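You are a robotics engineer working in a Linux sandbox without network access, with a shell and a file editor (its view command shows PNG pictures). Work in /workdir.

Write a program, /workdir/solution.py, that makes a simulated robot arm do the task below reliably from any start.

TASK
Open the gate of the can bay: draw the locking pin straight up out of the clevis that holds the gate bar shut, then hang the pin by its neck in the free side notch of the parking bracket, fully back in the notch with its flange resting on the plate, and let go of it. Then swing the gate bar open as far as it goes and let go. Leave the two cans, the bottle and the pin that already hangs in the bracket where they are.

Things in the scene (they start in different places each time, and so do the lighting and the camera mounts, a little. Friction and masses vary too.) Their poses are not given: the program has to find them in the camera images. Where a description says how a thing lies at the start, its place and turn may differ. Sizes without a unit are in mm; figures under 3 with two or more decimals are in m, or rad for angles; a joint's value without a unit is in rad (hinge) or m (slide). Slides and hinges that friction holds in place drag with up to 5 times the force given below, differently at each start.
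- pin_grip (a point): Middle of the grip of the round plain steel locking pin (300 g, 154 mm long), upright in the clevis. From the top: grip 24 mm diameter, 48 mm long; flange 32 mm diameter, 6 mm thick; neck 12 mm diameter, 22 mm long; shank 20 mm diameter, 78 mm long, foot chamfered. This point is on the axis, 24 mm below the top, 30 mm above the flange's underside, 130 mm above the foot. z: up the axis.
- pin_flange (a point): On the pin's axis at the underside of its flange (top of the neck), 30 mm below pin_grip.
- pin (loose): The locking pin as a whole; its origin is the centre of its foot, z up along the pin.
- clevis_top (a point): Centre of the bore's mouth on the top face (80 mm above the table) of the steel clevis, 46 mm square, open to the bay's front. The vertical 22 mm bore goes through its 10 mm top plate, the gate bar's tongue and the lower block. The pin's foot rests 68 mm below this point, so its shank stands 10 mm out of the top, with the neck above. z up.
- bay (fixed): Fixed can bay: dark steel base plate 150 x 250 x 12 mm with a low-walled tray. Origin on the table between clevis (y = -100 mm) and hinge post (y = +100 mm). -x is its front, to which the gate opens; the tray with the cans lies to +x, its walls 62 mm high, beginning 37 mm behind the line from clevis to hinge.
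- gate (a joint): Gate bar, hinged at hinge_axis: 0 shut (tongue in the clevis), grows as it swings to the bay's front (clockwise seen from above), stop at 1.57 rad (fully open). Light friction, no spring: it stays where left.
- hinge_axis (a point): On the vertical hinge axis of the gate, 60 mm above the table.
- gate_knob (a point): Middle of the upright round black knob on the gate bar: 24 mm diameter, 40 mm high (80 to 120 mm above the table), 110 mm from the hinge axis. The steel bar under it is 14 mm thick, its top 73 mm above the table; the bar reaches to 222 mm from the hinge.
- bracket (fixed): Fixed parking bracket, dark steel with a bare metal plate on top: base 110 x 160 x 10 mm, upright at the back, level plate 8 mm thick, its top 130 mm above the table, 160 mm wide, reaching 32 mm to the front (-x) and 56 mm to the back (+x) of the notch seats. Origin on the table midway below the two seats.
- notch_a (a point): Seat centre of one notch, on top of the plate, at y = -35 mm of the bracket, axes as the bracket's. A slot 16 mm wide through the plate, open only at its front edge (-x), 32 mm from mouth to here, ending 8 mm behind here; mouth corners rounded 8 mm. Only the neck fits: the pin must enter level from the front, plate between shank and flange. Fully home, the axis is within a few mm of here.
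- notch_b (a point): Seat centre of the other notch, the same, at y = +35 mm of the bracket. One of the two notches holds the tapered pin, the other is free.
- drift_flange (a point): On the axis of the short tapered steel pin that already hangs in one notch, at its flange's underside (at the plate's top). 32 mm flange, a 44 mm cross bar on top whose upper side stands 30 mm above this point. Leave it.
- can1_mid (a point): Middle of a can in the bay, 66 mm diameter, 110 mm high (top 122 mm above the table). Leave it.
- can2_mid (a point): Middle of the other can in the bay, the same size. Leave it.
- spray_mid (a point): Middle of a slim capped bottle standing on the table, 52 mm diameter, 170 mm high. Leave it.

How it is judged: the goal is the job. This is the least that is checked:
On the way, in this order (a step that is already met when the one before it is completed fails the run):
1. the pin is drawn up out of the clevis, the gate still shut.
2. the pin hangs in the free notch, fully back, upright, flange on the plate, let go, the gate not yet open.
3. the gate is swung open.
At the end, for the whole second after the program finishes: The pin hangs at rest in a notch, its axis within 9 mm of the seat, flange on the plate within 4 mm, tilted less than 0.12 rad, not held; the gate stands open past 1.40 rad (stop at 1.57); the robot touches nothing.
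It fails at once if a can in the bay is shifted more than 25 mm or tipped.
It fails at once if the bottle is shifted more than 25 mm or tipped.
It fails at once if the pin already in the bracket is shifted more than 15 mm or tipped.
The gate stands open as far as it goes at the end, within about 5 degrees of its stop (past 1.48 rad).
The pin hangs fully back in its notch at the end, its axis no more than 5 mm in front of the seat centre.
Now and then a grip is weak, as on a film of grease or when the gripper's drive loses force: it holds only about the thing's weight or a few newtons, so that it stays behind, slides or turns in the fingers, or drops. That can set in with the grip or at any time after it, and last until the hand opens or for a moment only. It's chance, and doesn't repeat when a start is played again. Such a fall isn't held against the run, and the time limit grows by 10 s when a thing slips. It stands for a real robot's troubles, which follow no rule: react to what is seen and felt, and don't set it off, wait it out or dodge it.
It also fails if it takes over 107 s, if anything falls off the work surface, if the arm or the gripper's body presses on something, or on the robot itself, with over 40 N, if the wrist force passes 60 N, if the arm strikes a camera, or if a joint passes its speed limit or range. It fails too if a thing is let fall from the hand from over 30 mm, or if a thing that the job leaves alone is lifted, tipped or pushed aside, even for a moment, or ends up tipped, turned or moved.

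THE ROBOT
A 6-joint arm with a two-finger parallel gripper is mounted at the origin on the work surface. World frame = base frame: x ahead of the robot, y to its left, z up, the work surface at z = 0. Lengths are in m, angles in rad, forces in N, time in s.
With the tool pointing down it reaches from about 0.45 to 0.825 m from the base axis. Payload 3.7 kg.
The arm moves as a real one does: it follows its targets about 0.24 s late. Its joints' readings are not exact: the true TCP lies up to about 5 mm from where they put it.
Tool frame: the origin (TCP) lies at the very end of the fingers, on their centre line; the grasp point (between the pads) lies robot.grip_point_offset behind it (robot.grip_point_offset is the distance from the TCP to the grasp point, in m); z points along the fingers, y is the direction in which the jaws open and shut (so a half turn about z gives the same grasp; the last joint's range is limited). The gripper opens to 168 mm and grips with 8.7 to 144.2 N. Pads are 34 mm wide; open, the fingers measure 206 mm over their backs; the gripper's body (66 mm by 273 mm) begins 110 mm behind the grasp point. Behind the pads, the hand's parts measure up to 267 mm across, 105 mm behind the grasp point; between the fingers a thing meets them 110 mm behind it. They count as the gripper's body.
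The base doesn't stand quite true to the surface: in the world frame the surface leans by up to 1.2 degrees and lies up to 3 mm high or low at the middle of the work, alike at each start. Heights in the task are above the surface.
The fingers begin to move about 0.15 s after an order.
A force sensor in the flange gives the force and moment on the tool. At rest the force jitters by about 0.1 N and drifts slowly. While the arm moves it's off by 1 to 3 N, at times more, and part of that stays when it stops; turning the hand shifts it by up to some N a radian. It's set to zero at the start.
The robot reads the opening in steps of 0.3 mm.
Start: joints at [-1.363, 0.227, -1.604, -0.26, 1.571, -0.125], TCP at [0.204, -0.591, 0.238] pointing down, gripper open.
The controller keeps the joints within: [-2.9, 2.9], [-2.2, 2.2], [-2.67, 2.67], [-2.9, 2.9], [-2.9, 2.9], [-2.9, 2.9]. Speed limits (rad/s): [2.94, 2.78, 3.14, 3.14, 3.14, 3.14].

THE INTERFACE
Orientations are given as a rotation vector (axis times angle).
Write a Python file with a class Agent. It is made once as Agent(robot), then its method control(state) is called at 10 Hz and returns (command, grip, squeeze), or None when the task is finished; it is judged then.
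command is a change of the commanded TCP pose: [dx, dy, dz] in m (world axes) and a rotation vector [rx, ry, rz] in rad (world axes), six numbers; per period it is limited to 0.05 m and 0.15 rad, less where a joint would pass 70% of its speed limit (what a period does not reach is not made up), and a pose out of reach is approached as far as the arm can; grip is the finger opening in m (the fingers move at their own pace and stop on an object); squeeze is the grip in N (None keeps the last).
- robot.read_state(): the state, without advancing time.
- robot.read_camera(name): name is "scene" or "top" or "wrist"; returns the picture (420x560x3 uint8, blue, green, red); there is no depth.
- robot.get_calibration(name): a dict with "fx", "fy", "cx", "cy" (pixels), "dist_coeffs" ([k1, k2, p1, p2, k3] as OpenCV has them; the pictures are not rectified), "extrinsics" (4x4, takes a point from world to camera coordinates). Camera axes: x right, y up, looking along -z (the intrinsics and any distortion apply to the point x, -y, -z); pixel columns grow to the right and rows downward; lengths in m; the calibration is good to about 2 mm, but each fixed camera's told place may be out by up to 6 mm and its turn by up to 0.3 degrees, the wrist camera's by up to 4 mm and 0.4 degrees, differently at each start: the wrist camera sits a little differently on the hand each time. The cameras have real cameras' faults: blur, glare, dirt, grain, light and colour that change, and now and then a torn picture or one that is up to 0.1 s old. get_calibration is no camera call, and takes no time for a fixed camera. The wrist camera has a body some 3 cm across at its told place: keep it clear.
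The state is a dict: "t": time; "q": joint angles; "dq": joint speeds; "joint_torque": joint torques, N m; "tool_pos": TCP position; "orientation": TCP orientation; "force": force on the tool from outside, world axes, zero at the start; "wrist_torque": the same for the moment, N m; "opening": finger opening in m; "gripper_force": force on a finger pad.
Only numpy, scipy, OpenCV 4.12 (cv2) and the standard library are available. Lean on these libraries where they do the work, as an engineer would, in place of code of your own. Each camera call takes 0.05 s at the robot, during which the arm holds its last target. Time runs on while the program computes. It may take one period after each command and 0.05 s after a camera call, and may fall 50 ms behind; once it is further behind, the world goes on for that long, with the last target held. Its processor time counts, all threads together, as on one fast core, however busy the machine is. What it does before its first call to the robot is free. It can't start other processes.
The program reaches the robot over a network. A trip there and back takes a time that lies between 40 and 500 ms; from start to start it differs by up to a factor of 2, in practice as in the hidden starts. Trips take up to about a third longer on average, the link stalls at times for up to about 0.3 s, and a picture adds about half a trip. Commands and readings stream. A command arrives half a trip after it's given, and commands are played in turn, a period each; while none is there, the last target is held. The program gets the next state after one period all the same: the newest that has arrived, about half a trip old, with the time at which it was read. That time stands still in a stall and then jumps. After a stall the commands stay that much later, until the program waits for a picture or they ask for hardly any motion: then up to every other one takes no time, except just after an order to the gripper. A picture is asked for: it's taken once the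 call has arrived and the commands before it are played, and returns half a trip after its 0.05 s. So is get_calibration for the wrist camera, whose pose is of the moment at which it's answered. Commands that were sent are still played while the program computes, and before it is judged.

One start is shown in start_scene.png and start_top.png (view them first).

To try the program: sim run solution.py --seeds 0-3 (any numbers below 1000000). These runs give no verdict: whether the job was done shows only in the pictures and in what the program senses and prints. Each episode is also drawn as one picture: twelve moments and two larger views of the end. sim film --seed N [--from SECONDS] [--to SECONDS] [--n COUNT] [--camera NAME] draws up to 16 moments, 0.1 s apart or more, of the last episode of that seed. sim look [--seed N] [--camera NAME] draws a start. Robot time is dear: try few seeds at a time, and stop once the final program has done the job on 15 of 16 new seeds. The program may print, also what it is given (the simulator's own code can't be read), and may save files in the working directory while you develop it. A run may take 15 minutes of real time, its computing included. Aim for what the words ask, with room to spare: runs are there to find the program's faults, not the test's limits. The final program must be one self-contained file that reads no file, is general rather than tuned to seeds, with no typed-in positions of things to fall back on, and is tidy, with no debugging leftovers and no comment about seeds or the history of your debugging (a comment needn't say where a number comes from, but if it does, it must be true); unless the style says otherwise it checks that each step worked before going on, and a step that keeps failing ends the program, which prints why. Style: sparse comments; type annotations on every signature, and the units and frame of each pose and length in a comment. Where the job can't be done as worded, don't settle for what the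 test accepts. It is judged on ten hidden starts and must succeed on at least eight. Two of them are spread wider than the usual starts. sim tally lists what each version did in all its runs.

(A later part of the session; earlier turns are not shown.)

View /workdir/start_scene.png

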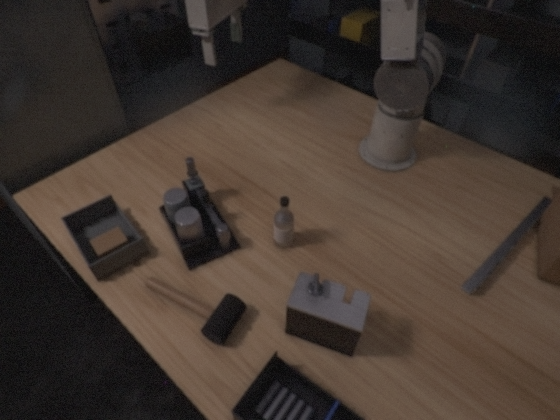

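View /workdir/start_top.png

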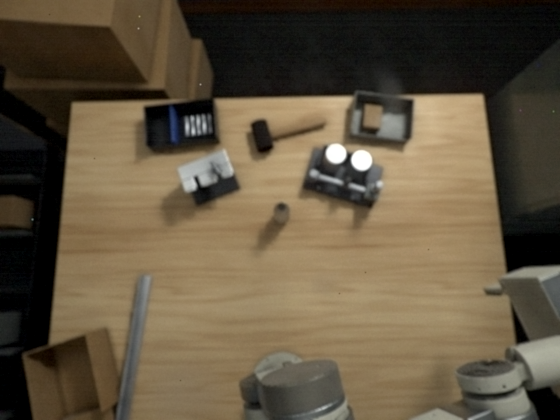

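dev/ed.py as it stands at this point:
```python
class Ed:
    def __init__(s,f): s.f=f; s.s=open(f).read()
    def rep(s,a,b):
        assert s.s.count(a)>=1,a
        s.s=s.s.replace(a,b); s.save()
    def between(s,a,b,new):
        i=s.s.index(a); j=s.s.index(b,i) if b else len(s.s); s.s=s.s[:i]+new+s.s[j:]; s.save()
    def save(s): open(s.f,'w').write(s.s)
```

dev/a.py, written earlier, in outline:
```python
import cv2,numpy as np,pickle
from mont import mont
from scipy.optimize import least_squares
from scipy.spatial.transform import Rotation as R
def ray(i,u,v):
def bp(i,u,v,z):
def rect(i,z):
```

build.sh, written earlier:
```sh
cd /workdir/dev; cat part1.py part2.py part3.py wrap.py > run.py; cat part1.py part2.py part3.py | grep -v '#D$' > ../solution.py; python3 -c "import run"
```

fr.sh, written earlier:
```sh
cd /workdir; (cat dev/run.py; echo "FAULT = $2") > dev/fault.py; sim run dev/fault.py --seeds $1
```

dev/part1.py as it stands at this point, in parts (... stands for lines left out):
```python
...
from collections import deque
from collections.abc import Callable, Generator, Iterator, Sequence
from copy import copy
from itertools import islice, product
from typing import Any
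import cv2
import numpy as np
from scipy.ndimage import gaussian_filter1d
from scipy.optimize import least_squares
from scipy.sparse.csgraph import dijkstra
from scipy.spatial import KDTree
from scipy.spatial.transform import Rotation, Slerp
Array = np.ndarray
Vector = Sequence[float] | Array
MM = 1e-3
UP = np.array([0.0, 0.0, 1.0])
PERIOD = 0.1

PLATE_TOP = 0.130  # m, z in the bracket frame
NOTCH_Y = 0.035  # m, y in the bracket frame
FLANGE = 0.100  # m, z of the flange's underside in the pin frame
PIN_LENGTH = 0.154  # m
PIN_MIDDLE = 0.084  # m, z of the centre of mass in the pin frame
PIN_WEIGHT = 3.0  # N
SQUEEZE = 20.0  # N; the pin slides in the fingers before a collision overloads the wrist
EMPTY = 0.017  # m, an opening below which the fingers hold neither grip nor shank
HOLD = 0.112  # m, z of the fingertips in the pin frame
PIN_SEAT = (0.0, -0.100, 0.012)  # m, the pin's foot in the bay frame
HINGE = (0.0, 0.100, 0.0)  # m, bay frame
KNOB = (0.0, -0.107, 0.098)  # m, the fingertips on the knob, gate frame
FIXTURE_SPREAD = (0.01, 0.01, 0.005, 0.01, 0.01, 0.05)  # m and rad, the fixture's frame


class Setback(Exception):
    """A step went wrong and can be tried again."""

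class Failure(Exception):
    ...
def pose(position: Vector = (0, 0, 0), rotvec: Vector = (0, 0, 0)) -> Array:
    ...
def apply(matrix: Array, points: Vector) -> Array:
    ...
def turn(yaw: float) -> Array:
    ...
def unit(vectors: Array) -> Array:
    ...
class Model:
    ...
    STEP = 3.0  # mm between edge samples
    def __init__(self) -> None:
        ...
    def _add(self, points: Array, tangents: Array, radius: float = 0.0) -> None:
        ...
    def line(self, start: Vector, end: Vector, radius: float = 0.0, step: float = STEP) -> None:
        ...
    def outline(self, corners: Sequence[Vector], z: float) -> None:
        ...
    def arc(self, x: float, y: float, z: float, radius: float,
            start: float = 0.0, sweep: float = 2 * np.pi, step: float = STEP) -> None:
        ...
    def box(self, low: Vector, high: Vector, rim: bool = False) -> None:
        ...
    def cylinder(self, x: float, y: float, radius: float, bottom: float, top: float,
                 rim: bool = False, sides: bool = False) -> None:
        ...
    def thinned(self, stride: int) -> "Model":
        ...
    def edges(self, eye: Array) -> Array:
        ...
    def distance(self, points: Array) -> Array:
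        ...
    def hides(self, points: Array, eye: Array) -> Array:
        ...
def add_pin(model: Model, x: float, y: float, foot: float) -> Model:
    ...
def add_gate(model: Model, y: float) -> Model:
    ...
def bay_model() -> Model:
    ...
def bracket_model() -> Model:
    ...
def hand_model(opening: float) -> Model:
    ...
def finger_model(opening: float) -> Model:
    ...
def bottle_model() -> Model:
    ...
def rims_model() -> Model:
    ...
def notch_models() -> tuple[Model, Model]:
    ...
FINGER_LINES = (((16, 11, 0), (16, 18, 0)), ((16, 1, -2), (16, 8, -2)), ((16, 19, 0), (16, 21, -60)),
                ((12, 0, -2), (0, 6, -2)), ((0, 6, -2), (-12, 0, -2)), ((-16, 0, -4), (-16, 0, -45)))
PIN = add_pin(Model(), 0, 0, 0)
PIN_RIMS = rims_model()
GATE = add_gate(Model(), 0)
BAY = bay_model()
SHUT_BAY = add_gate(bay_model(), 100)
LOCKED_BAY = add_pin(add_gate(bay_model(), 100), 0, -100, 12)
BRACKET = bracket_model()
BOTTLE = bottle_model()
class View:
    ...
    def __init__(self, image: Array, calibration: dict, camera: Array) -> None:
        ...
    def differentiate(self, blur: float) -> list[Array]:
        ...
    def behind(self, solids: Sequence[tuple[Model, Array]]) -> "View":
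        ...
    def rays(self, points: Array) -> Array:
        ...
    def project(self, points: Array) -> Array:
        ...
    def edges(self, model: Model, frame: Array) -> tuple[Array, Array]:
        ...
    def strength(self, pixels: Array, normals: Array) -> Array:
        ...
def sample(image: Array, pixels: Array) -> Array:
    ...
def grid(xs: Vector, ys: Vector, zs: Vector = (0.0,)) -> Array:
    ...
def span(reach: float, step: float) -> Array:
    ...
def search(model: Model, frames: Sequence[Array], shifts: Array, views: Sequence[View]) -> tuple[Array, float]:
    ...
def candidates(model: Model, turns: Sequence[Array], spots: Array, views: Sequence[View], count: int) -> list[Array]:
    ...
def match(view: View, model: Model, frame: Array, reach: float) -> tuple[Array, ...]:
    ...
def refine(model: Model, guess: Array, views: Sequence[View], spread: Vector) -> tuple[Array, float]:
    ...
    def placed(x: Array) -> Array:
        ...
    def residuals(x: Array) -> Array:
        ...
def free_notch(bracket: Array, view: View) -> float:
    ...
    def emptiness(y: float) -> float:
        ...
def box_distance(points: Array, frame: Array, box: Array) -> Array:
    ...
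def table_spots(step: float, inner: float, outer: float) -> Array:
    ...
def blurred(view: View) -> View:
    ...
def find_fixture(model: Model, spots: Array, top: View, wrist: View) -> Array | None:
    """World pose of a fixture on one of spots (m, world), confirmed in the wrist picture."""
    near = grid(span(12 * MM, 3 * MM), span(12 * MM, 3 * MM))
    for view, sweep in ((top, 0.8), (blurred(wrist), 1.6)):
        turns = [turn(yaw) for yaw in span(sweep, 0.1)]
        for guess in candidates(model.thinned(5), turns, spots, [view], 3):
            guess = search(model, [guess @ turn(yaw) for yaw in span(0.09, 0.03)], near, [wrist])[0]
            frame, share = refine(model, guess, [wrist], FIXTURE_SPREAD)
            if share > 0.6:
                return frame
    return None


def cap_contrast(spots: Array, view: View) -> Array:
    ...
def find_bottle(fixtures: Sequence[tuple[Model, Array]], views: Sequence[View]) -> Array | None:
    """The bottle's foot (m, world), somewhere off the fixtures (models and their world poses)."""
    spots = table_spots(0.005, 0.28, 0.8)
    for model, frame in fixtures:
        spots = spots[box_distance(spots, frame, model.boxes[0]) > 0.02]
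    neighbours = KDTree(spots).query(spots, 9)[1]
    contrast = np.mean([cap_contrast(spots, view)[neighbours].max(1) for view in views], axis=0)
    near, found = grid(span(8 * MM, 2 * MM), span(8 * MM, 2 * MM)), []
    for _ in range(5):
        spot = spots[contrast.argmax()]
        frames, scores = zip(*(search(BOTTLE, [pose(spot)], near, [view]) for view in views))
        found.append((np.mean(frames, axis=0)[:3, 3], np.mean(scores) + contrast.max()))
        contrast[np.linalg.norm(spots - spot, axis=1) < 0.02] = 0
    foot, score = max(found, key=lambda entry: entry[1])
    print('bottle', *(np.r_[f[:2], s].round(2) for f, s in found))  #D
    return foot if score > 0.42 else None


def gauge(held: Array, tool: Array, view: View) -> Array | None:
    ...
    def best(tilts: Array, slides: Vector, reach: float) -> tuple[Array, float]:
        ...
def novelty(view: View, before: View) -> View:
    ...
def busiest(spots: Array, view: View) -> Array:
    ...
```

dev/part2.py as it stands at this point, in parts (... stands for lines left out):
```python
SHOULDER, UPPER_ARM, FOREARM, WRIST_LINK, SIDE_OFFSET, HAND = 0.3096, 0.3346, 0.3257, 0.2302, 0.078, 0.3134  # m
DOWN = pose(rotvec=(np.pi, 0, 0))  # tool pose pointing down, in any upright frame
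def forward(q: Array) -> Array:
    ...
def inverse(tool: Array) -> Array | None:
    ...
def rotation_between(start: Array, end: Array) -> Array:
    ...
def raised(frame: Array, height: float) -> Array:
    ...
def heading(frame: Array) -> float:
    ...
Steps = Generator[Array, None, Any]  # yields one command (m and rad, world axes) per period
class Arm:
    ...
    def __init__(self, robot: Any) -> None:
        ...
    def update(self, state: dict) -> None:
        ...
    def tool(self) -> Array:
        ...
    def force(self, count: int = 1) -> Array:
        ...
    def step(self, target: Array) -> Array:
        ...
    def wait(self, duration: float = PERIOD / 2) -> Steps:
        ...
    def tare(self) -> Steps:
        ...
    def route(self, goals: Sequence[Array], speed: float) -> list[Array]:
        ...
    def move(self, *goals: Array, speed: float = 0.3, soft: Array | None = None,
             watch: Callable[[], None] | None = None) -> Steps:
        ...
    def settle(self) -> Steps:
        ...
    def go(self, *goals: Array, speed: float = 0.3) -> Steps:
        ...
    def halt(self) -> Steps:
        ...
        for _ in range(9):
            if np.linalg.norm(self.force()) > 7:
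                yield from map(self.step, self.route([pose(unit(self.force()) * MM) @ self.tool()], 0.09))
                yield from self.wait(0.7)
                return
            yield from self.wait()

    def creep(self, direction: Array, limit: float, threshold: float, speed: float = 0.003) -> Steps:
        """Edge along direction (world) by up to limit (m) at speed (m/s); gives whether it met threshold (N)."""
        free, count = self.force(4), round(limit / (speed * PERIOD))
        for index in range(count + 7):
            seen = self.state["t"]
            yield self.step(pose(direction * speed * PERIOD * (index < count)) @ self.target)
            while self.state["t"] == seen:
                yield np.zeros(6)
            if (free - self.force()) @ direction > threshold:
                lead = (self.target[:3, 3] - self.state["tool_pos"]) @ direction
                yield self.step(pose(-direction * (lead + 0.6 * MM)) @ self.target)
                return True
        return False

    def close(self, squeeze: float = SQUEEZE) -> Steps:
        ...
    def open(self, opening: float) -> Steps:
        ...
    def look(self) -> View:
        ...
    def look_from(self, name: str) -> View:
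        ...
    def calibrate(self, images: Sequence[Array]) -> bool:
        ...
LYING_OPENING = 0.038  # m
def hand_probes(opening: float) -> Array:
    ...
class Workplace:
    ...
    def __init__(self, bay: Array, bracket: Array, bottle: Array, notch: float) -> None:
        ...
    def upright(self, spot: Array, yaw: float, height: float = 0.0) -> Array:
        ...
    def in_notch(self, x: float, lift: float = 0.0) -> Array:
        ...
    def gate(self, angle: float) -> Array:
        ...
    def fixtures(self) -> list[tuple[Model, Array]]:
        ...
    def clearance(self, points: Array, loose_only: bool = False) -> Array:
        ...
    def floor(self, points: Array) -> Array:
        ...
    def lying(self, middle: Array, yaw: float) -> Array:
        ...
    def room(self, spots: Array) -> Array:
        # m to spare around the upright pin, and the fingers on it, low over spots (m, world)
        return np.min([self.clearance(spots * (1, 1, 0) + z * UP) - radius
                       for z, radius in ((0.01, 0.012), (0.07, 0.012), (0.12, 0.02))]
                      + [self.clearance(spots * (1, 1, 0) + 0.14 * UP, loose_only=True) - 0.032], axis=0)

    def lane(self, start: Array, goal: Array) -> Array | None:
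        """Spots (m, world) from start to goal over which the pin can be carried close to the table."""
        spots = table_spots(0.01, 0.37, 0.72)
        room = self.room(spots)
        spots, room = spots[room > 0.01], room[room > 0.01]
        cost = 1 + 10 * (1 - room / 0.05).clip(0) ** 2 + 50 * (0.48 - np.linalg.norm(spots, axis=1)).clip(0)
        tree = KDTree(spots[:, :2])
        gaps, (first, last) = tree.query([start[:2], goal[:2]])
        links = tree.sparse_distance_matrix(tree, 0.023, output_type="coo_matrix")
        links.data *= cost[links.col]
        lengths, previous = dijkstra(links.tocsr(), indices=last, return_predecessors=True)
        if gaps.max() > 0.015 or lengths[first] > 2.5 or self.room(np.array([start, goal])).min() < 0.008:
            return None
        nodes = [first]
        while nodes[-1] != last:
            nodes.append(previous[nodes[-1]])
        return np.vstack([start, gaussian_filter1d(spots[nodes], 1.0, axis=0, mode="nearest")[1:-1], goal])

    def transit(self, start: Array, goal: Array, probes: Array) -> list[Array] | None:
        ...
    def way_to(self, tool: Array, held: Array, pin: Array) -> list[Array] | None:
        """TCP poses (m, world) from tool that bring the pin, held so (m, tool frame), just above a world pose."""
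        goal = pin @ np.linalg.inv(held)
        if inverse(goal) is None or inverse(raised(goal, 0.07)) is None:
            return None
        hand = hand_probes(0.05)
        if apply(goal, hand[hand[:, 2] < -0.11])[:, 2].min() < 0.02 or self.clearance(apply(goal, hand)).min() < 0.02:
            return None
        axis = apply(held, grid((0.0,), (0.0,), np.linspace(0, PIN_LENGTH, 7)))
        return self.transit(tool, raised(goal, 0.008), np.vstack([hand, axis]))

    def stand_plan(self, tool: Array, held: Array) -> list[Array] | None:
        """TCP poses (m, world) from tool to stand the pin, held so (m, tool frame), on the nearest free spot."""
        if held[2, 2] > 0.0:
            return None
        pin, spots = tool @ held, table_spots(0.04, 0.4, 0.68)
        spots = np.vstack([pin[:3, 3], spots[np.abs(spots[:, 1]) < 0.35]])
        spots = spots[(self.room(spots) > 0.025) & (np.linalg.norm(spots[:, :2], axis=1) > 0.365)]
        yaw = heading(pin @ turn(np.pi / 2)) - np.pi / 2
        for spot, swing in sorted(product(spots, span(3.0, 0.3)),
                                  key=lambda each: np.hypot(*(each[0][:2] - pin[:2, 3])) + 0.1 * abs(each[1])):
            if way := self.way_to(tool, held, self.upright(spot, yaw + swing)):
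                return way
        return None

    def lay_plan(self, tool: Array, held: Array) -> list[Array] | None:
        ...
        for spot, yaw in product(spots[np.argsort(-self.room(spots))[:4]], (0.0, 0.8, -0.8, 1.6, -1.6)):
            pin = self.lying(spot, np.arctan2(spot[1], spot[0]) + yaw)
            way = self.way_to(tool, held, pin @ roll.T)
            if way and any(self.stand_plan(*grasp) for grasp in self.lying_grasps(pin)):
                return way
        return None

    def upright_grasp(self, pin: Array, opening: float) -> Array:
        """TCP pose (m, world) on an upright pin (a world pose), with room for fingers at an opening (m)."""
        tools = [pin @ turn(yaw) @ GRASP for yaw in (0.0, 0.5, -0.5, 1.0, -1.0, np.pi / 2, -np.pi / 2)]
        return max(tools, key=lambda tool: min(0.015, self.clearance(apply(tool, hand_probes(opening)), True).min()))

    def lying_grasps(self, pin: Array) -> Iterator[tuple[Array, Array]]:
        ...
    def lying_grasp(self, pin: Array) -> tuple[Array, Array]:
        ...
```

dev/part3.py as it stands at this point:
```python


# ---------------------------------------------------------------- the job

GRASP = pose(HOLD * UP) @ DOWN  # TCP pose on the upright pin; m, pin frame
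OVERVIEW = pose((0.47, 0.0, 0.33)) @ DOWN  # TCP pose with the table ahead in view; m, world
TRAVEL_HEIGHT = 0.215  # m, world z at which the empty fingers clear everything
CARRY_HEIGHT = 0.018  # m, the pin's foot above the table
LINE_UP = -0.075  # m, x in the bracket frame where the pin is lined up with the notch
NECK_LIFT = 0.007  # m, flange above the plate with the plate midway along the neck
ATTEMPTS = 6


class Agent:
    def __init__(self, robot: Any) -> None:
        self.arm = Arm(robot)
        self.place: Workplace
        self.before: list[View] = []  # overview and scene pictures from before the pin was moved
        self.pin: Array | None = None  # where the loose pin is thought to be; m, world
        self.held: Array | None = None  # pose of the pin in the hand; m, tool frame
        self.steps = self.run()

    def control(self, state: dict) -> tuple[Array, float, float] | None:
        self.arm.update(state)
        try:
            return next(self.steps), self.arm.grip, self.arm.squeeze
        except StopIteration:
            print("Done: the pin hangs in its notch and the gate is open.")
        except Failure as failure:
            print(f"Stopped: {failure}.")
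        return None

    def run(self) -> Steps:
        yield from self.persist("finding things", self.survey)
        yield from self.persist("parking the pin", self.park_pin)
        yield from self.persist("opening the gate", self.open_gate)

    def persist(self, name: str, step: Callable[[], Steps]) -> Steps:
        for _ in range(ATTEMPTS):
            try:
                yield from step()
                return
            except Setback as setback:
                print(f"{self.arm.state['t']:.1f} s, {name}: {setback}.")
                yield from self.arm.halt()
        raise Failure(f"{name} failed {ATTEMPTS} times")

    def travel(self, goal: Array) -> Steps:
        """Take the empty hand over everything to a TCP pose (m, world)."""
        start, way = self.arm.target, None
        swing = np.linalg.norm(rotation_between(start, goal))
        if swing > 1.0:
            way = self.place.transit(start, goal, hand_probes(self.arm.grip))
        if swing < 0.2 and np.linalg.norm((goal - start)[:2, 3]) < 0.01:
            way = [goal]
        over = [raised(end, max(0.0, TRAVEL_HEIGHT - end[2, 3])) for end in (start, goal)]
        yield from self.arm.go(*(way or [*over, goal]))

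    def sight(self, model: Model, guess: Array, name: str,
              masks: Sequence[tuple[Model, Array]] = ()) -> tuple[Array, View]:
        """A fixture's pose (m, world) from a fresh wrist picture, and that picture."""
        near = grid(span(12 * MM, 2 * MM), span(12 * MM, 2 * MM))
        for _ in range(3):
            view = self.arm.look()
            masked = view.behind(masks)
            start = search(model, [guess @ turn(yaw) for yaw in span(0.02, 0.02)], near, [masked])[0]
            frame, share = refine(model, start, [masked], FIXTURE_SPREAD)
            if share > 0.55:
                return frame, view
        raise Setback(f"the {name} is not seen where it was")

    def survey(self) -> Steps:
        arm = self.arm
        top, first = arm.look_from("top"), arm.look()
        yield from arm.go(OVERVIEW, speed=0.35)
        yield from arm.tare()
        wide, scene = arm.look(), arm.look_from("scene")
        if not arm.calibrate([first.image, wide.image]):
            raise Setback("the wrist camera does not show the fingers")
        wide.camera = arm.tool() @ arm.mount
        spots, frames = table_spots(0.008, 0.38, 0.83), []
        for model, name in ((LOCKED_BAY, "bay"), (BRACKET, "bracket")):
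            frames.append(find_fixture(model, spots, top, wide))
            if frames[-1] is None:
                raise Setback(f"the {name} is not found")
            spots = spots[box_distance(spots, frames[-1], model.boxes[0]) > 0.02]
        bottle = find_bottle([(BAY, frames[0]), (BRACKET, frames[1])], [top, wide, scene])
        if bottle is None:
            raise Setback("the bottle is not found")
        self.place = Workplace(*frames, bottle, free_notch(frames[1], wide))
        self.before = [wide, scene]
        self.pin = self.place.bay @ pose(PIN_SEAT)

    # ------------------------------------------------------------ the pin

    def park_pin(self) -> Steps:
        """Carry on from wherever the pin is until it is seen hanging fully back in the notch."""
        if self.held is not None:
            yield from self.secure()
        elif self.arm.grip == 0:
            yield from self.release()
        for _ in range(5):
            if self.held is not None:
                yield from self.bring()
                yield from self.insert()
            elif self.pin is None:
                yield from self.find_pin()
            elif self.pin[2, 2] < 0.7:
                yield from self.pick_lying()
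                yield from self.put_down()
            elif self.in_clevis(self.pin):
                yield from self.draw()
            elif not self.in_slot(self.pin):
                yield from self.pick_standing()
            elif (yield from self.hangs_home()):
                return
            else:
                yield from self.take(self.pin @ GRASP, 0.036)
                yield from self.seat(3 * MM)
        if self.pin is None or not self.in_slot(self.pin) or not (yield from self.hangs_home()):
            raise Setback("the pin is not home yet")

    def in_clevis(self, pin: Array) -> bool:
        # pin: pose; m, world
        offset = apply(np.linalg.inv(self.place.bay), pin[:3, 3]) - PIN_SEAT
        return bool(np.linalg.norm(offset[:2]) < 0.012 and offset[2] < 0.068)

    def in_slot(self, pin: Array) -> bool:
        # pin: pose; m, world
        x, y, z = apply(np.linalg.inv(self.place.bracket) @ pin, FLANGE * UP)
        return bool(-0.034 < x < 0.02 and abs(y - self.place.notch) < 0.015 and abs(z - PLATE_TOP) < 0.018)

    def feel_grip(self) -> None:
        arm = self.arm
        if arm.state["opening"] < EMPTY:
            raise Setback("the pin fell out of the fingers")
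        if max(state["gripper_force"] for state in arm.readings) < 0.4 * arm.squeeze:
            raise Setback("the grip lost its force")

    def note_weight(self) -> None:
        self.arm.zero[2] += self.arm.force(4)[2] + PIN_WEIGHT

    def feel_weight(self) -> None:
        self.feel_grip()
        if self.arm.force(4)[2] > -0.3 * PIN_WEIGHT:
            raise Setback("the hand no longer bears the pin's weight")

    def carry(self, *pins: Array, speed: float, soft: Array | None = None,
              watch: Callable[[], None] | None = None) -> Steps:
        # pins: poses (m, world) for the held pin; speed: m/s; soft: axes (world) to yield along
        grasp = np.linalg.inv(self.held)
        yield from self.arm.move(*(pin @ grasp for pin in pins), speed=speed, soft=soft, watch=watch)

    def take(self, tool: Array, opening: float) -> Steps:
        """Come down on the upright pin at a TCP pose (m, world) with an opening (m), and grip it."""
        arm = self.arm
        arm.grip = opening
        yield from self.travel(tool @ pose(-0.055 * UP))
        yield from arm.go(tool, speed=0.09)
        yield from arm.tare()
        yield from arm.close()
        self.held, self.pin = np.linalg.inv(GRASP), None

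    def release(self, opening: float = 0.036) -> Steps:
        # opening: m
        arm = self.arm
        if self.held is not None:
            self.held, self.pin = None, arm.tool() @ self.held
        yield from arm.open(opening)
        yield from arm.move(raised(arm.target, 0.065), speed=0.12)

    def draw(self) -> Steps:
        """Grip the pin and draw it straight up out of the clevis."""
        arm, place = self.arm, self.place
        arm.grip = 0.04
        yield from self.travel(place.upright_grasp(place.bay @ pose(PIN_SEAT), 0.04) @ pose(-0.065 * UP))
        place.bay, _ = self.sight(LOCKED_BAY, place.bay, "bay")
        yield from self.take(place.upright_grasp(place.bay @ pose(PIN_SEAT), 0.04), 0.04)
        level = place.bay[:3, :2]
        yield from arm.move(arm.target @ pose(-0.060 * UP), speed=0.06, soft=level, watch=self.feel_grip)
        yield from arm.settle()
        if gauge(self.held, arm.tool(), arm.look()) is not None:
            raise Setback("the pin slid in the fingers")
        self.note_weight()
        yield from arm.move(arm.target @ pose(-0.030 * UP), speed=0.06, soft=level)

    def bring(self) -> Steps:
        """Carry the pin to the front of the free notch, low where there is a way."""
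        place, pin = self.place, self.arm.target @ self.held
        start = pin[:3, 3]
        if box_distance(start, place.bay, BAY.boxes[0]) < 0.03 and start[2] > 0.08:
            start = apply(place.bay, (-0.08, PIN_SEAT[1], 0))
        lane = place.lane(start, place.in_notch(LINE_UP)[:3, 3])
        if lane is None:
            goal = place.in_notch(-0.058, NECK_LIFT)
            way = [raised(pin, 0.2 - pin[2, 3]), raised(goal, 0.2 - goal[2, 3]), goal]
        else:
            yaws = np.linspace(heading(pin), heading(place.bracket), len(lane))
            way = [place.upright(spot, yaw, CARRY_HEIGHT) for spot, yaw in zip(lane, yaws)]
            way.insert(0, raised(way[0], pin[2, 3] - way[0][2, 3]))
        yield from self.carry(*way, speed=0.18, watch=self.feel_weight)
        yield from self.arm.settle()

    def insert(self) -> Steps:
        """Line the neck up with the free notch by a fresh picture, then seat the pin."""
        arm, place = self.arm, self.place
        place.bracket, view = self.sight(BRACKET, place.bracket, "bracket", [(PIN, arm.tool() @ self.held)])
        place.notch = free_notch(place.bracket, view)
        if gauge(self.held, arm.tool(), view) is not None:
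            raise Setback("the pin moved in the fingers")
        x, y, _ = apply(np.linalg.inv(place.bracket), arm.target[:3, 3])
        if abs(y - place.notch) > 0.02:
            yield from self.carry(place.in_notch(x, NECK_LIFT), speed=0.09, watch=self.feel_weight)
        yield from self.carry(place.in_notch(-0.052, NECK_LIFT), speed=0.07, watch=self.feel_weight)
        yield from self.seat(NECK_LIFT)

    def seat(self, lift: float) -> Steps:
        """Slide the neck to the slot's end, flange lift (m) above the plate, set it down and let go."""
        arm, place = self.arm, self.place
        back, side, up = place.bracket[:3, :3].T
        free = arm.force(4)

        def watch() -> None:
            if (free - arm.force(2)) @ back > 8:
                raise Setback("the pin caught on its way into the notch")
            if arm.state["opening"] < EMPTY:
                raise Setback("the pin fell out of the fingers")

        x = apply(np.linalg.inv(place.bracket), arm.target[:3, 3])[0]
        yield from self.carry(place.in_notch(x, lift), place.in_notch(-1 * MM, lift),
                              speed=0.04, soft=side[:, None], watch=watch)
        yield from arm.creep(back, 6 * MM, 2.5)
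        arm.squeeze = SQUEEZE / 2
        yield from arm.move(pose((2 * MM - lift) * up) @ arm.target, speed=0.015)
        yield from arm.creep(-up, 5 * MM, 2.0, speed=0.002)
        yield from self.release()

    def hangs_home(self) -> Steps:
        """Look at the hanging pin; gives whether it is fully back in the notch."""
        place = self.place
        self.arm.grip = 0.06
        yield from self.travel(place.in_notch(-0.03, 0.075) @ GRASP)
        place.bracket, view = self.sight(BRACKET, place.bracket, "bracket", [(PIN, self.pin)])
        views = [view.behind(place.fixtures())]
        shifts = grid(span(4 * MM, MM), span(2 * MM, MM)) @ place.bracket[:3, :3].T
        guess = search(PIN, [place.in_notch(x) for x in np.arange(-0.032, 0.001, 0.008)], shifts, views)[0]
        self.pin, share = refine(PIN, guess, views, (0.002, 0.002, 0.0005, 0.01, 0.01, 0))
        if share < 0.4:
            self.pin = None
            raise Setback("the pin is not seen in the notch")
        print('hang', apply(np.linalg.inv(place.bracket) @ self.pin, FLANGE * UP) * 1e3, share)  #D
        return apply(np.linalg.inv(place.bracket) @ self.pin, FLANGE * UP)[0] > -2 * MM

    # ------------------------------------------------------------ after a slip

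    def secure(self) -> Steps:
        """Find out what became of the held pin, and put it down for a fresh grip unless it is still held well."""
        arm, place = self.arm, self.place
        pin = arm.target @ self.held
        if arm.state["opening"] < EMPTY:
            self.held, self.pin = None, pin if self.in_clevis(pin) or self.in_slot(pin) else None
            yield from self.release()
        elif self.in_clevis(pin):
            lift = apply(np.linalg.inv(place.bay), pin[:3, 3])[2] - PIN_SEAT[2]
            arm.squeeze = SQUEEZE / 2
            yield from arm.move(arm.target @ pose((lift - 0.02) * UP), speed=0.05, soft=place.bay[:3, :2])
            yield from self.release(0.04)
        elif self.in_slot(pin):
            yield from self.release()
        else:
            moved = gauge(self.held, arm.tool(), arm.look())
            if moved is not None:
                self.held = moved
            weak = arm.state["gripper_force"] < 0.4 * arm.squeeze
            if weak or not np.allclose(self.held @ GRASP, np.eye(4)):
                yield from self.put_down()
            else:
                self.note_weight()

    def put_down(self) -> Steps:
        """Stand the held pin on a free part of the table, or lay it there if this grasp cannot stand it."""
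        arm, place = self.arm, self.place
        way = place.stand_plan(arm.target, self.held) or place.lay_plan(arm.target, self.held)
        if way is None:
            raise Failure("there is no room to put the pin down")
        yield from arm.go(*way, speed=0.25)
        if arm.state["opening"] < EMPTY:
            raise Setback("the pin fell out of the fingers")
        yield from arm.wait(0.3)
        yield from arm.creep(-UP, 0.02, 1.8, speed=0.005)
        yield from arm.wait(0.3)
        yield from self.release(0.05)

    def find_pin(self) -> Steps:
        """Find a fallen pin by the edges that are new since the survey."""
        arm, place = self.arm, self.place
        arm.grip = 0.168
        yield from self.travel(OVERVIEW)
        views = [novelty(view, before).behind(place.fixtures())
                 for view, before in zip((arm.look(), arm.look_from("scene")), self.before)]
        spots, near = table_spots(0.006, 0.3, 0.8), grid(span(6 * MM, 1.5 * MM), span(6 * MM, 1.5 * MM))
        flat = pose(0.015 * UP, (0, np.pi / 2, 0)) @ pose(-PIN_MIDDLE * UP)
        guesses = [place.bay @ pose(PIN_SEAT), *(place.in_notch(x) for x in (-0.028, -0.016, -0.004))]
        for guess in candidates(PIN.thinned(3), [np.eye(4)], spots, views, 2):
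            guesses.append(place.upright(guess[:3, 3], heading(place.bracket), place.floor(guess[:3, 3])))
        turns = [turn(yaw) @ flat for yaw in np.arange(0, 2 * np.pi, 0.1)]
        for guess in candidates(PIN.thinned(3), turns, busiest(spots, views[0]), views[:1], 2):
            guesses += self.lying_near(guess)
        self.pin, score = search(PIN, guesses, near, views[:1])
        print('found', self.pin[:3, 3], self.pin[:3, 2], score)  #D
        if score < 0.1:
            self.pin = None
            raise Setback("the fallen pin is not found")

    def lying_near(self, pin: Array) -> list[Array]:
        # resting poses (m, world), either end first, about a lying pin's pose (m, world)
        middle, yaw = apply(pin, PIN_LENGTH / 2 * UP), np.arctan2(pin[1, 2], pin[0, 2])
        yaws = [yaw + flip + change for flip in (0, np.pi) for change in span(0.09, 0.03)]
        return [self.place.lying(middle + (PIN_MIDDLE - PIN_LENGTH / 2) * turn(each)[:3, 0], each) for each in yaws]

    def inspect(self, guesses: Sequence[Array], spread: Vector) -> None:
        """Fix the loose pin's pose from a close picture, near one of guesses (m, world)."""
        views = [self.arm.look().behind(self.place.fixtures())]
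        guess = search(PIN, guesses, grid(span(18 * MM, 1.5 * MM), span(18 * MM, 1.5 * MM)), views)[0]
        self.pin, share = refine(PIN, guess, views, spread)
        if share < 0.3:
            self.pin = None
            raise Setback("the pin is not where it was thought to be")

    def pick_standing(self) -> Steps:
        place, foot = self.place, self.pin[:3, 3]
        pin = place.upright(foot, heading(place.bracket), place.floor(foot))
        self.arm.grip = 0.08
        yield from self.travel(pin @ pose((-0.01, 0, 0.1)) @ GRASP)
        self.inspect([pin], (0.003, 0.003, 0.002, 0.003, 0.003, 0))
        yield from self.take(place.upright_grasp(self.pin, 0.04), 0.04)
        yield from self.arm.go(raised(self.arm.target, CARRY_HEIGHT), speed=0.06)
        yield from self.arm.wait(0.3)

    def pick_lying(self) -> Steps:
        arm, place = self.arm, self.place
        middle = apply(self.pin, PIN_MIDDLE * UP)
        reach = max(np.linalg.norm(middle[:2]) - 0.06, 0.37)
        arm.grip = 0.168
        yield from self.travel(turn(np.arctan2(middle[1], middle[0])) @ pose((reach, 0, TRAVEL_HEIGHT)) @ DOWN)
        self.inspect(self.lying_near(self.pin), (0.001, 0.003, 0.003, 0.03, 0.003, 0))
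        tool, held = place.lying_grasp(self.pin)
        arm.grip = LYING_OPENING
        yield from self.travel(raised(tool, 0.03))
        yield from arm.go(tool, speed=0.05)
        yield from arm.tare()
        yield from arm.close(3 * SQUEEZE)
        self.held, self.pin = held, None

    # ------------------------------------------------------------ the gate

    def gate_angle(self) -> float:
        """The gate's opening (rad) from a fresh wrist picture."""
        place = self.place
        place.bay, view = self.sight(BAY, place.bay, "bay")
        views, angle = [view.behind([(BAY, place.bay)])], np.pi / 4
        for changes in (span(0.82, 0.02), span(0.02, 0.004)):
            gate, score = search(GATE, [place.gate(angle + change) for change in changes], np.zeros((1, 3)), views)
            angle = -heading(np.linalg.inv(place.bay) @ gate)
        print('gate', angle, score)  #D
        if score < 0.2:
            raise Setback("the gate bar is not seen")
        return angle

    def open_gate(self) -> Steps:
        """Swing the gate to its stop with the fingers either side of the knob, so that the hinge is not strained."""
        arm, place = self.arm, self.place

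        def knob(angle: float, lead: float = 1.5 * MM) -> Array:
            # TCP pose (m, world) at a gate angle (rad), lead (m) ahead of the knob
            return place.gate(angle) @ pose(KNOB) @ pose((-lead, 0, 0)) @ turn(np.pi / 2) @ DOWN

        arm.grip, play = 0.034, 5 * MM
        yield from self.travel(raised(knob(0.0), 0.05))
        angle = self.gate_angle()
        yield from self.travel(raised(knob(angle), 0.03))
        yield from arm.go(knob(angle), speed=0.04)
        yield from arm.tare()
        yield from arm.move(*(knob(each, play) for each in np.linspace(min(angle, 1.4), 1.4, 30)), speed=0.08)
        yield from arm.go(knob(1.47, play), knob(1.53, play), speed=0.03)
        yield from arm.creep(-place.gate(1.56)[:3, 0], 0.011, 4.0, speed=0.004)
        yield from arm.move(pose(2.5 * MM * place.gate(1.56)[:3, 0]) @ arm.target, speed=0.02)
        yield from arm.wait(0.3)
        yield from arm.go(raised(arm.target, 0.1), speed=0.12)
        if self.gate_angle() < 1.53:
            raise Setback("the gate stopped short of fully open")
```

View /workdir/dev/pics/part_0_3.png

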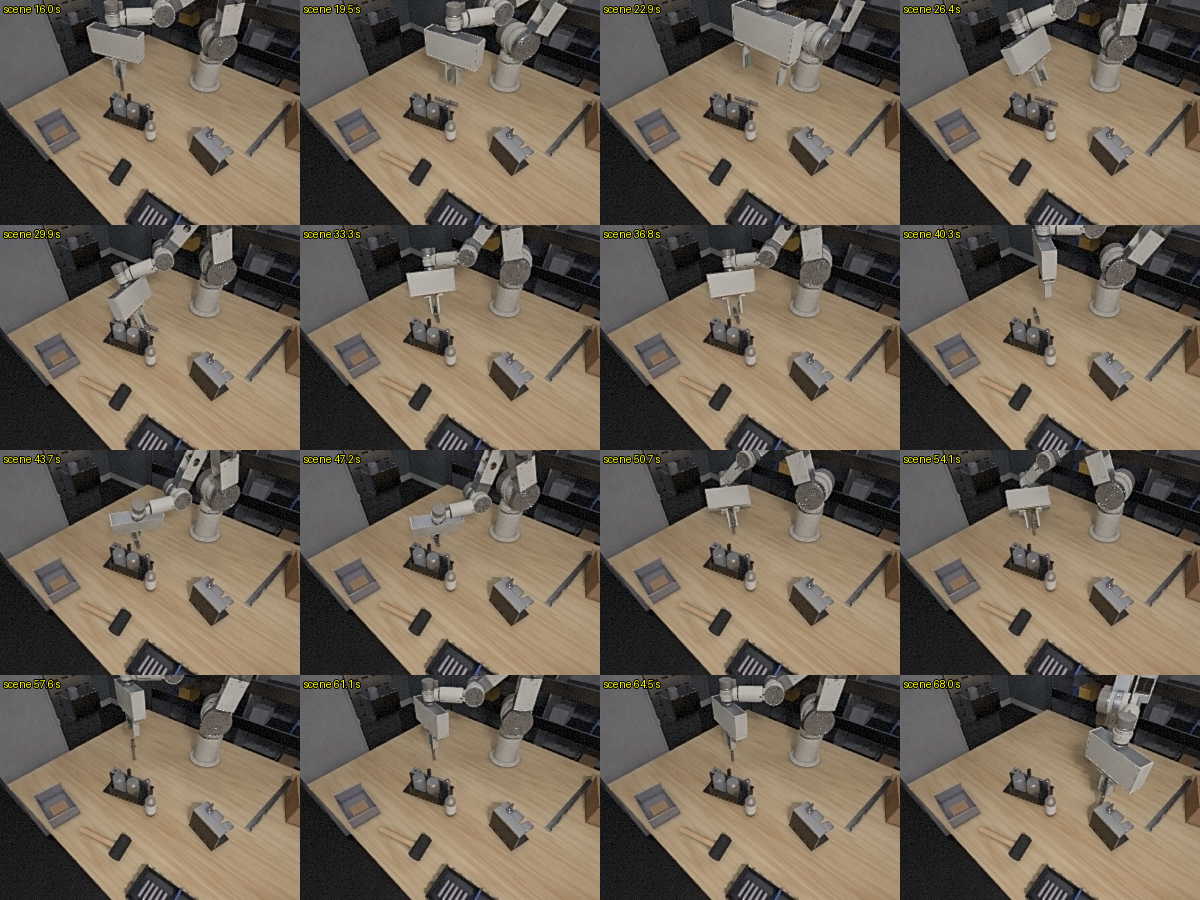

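```bash
cd /workdir/dev; python3 - <<'E'
from ed import Ed
e=Ed('part1.py')
e.rep("SQUEEZE = 20.0  # N; the pin slides in the fingers before a collision overloads the wrist","SQUEEZE = 16.0  # N, light enough for the pin to give in the fingers if it strikes something")
e.rep('''            frame, share = refine(model, guess, [wrist], FIXTURE_SPREAD)
            if share > 0.6:
                return frame''','''            if refine(model, guess, [wrist], FIXTURE_SPREAD)[1] > 0.55:
                return refine(model, guess, [wrist], (0.01, 0.01, 0.0005, 0.002, 0.002, 0.05))[0]''')
e.rep("score > 0.42","score > 0.45")
e=Ed('part2.py')
e.rep('''speed: float = 0.003) -> Steps:
        """Edge along direction (world) by up to limit (m) at speed (m/s); gives whether it met threshold (N)."""''','''speed: float = 0.003,
              relief: float = 0.6 * MM) -> Steps:
        """Edge along direction (world) at speed (m/s) for limit (m), or to threshold (N) and relief (m) back."""''')
e.rep('''(lead + 0.6 * MM)) @ self.target)
                return True
        return False''','''(lead + relief)) @ self.target)
                return''')
e.rep('''        spots = table_spots(0.01, 0.37, 0.72)
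''','''        spots = table_spots(0.01, 0.37, 0.8)
        spots = spots[spots[:, 0] < max(self.bay[0, 3], self.bracket[0, 3]) + 0.06]
''')
e.rep("loose_only=True) - 0.032","loose_only=True) - 0.037")
e.rep('''        axis = apply(held,''','''        if np.linalg.norm((tool @ held - pin)[:2, 3]) < 0.01 and (tool @ held)[2, 2] > 0.75:
            return [raised(goal, 0.006)]
        axis = apply(held,''')
e.rep('''        spots = np.vstack([pin[:3, 3], spots[np.abs(spots[:, 1]) < 0.35]])
        spots = spots[(self.room(spots) > 0.025) &''','''        spots = np.vstack([pin[:3, 3], spots[(np.abs(spots[:, 1]) < 0.35) & (self.room(spots) > 0.025)]])
        spots = spots[(self.room(spots) > 0.006) &''')
e.rep('''    def upright_grasp''','''    def at_knob(self, angle: float, lead: float) -> Array:
        """TCP pose (m, world) astride the knob at a gate angle (rad), lead (m) ahead of it."""
        def leaning(at: float, lean: float) -> Array:
            # TCP pose (m, world); at first the rear finger's back faces the nearer can, for the most room
            done = at / GATE_STOP
            return (self.gate(at) @ pose(KNOB) @ turn(np.pi / 2 - 0.3 * (1 - done))
                    @ pose((0, lead, 0), (0, lean * done, 0)) @ DOWN)

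        leans = (lean for lean in (0.0, 0.1, 0.2, 0.3) if inverse(leaning(GATE_STOP, lean)) is not None)
        return leaning(angle, next(leans, 0.0))

    def upright_grasp''')
Ed('part1.py').rep("KNOB = (0.0, -0.107, 0.098)  # m, the fingertips on the knob, gate frame","KNOB = (0.0, -0.110, 0.098)  # m, the fingertips at the knob in the gate frame\nGATE_STOP = 1.57  # rad")
e=Ed('part3.py')
e.between("    def open_gate",None,'''    def open_gate(self) -> Steps:
        """Swing the gate to its stop with the fingers astride the knob; clamping it would strain the hinge."""
        arm, place = self.arm, self.place
        arm.grip, play = 0.034, 5 * MM  # m
        yield from self.travel(raised(place.at_knob(self.angle, 0.0), 0.06))
        self.sight_gate()
        if self.angle < GATE_OPEN:
            astride = place.at_knob(self.angle, MM)
            yield from self.travel(raised(astride, 0.03))
            yield from arm.go(astride, speed=0.04)
            yield from arm.tare()
            arc, self.angle = np.linspace(self.angle, max(self.angle, 1.4), 30), GATE_STOP
            yield from arm.move(*(place.at_knob(angle, play) for angle in arc), speed=0.07)
            yield from arm.go(place.at_knob(GATE_OPEN, play), speed=0.03)
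            yield from arm.creep(-place.gate(GATE_STOP)[:3, 0], 0.011, 3.0, relief=3 * MM)
            yield from arm.wait(0.7)
            yield from arm.go(raised(arm.target, 0.08), speed=0.12)
            self.sight_gate()
        if self.angle < GATE_OPEN:
            raise Setback("the gate stopped short of fully open")
''')
e.rep('''    def gate_angle(self) -> float:
        """The gate's opening (rad) from a fresh wrist picture."""''','''    def sight_gate(self) -> None:
        """Measure the bay's pose and the gate's angle in a fresh wrist picture."""''')
e.rep("        return angle\n","        self.angle = angle\n")
e.rep("NECK_LIFT = 0.007  # m, flange above the plate with the plate midway along the neck","NECK_LIFT = 0.008  # m, flange above the plate while the neck enters the slot\nGATE_OPEN = GATE_STOP - 0.04  # rad")
e.rep("OVERVIEW = pose((0.47, 0.0, 0.33)) @ DOWN  # TCP pose with the table ahead in view; m, world",
"# TCP poses with the table ahead in view; m, world\nVANTAGES = [pose((x, y, 0.33)) @ DOWN for x, y in ((0.47, 0.0), (0.43, 0.1), (0.5, -0.1))]")
e.rep('''        self.before: list[View] = []  # overview and scene pictures from before the pin was moved
''','''        self.top = self.arm.look_from("top")
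        self.vantages = deque(VANTAGES)
        self.before: list[View] = []  # wrist and scene pictures at the first of vantages, the pin not yet moved
        self.angle = 0.0  # rad, how far the gate is thought to be open
''')
e.rep('''        top, first = arm.look_from("top"), arm.look()
        yield from arm.go(OVERVIEW, speed=0.35)
        yield from arm.tare()
        wide, scene = arm.look(), arm.look_from("scene")
''','''        top, first = self.top, arm.look()
        if self.before:
            self.vantages.rotate(-1)
        yield from arm.go(self.vantages[0], speed=0.35)
        yield from arm.tare()
        wide, scene = self.before = [arm.look(), arm.look_from("scene")]
''')
e.rep("        self.before = [wide, scene]\n","")
e.rep("self.travel(OVERVIEW)","self.travel(self.vantages[0])")
e.rep("if share < 0.4:","if share < 0.35:")
e.between("        elif self.in_clevis(pin):\n            lift","            if moved is not None",'''        elif self.in_clevis(pin):
            yield from self.lower_into_clevis(apply(np.linalg.inv(place.bay), pin[:3, 3])[2] - PIN_SEAT[2])
        elif self.in_slot(pin, -0.008):
            yield from self.release()
        else:
            if self.in_slot(pin, LINE_UP):
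                yield from self.carry(place.in_notch(LINE_UP, NECK_LIFT), speed=0.04)
                yield from arm.settle()
            moved = gauge(self.held, arm.tool(), arm.look())
''')
e.rep('''    def in_slot(self, pin: Array) -> bool:
        # pin: pose; m, world''','''    def in_slot(self, pin: Array, front: float = -0.034) -> bool:
        # pin: pose; m, world. front: least x; m, bracket frame''')
e.rep("bool(-0.034 < x","bool(front < x")
e.rep('''    def put_down(''','''    def lower_into_clevis(self, lift: float) -> Steps:
        """Go back down the bore by lift (m), letting go as soon as the pin's foot is home."""
        arm = self.arm
        arm.squeeze = LIGHT_SQUEEZE
        for frame in arm.route([arm.target @ pose(max(0.0, lift - 3 * MM) * UP)], 0.04):
            if arm.force()[2] > 3:
                arm.grip = 0.04
            yield arm.step(frame)
        yield from arm.wait(0.4)
        yield from self.release(0.04)

    def put_down(''')
e.rep("SQUEEZE / 2","LIGHT_SQUEEZE");e.rep("3 * SQUEEZE","FIRM_SQUEEZE")
e.rep("speed=0.005)","speed=0.004)")
Ed('part1.py').rep("EMPTY = ","LIGHT_SQUEEZE, FIRM_SQUEEZE = 10.0, 60.0  # N, for setting the pin down and for holding it crosswise\nEMPTY = ")
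E
sh build.sh; sh fr.sh 14 "('draw/move',1,22,.025)"; sh fr.sh 10 "('bring',30,1,.0245)"
```

```text
seed 14: ran (52.58 s, 1.68 s of it while the program computed)
  peaks (forces smoothed over 0.04 s; joint_speed as a share of its limit): {'wrist_N': 28.43, 'joint_speed': 0.49}
  printed:
    dev/logs/220029_15570.pkl
    bottle [0.34 0.17 0.65] [0.72 0.05 0.32] [0.35 0.17 0.56] [ 0.29 -0.6   0.26] [0.72 0.03 0.25]
    INJECT 11.3
    11.9 s, parking the pin: the grip lost its force.
    gauge 0.5 0.51 [-1. -6. -0.]
    gauge 0.42 0.44 [-2.0999 -3.9843 14.9994]
    hang [  1.4524  33.1281 129.9573] 0.5913978494623656
    gate 0.001398163397448367 0.5850740785951968
    gate 1.5733981633974499 0.6192481712058738
    Done: the pin hangs in its notch and the gate is open.
seed 14 drawn, picture: /workdir/pics/film_11_14.png
1 run
seed 10: ran (59.96 s, 1.96 s of it while the program computed)
  peaks (forces smoothed over 0.04 s; joint_speed as a share of its limit): {'wrist_N': 16.46, 'joint_speed': 0.3}
  printed:
    dev/logs/220065_16784.pkl
    bottle [ 0.55 -0.04  0.7 ] [ 0.55 -0.07  0.38] [ 0.58 -0.07  0.45] [ 0.54 -0.02  0.44] [0.33 0.39 0.26]
    gauge 0.53 0.53 [  1.0999  -0.9843 -14.9994]
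    INJECT 17.7
    gauge 0.3 0.48 [ -1. -24.  -0.]
    19.3 s, parking the pin: the pin moved in the fingers.
    gauge 0.32 0.48 [ -3.0999 -21.9843  14.9994]
    gauge 0.45 0.45 [-1. -2. -0.]
    hang [  2.2392 -36.9227 130.0195] 0.8602150537634409
    gate 0.0013981633974484936 0.5869783754701967
    gate 1.5733981633974499 0.6284066368551815
    Done: the pin hangs in its notch and the gate is open.
seed 10 drawn, picture: /workdir/pics/film_12_10.png
1 run
```

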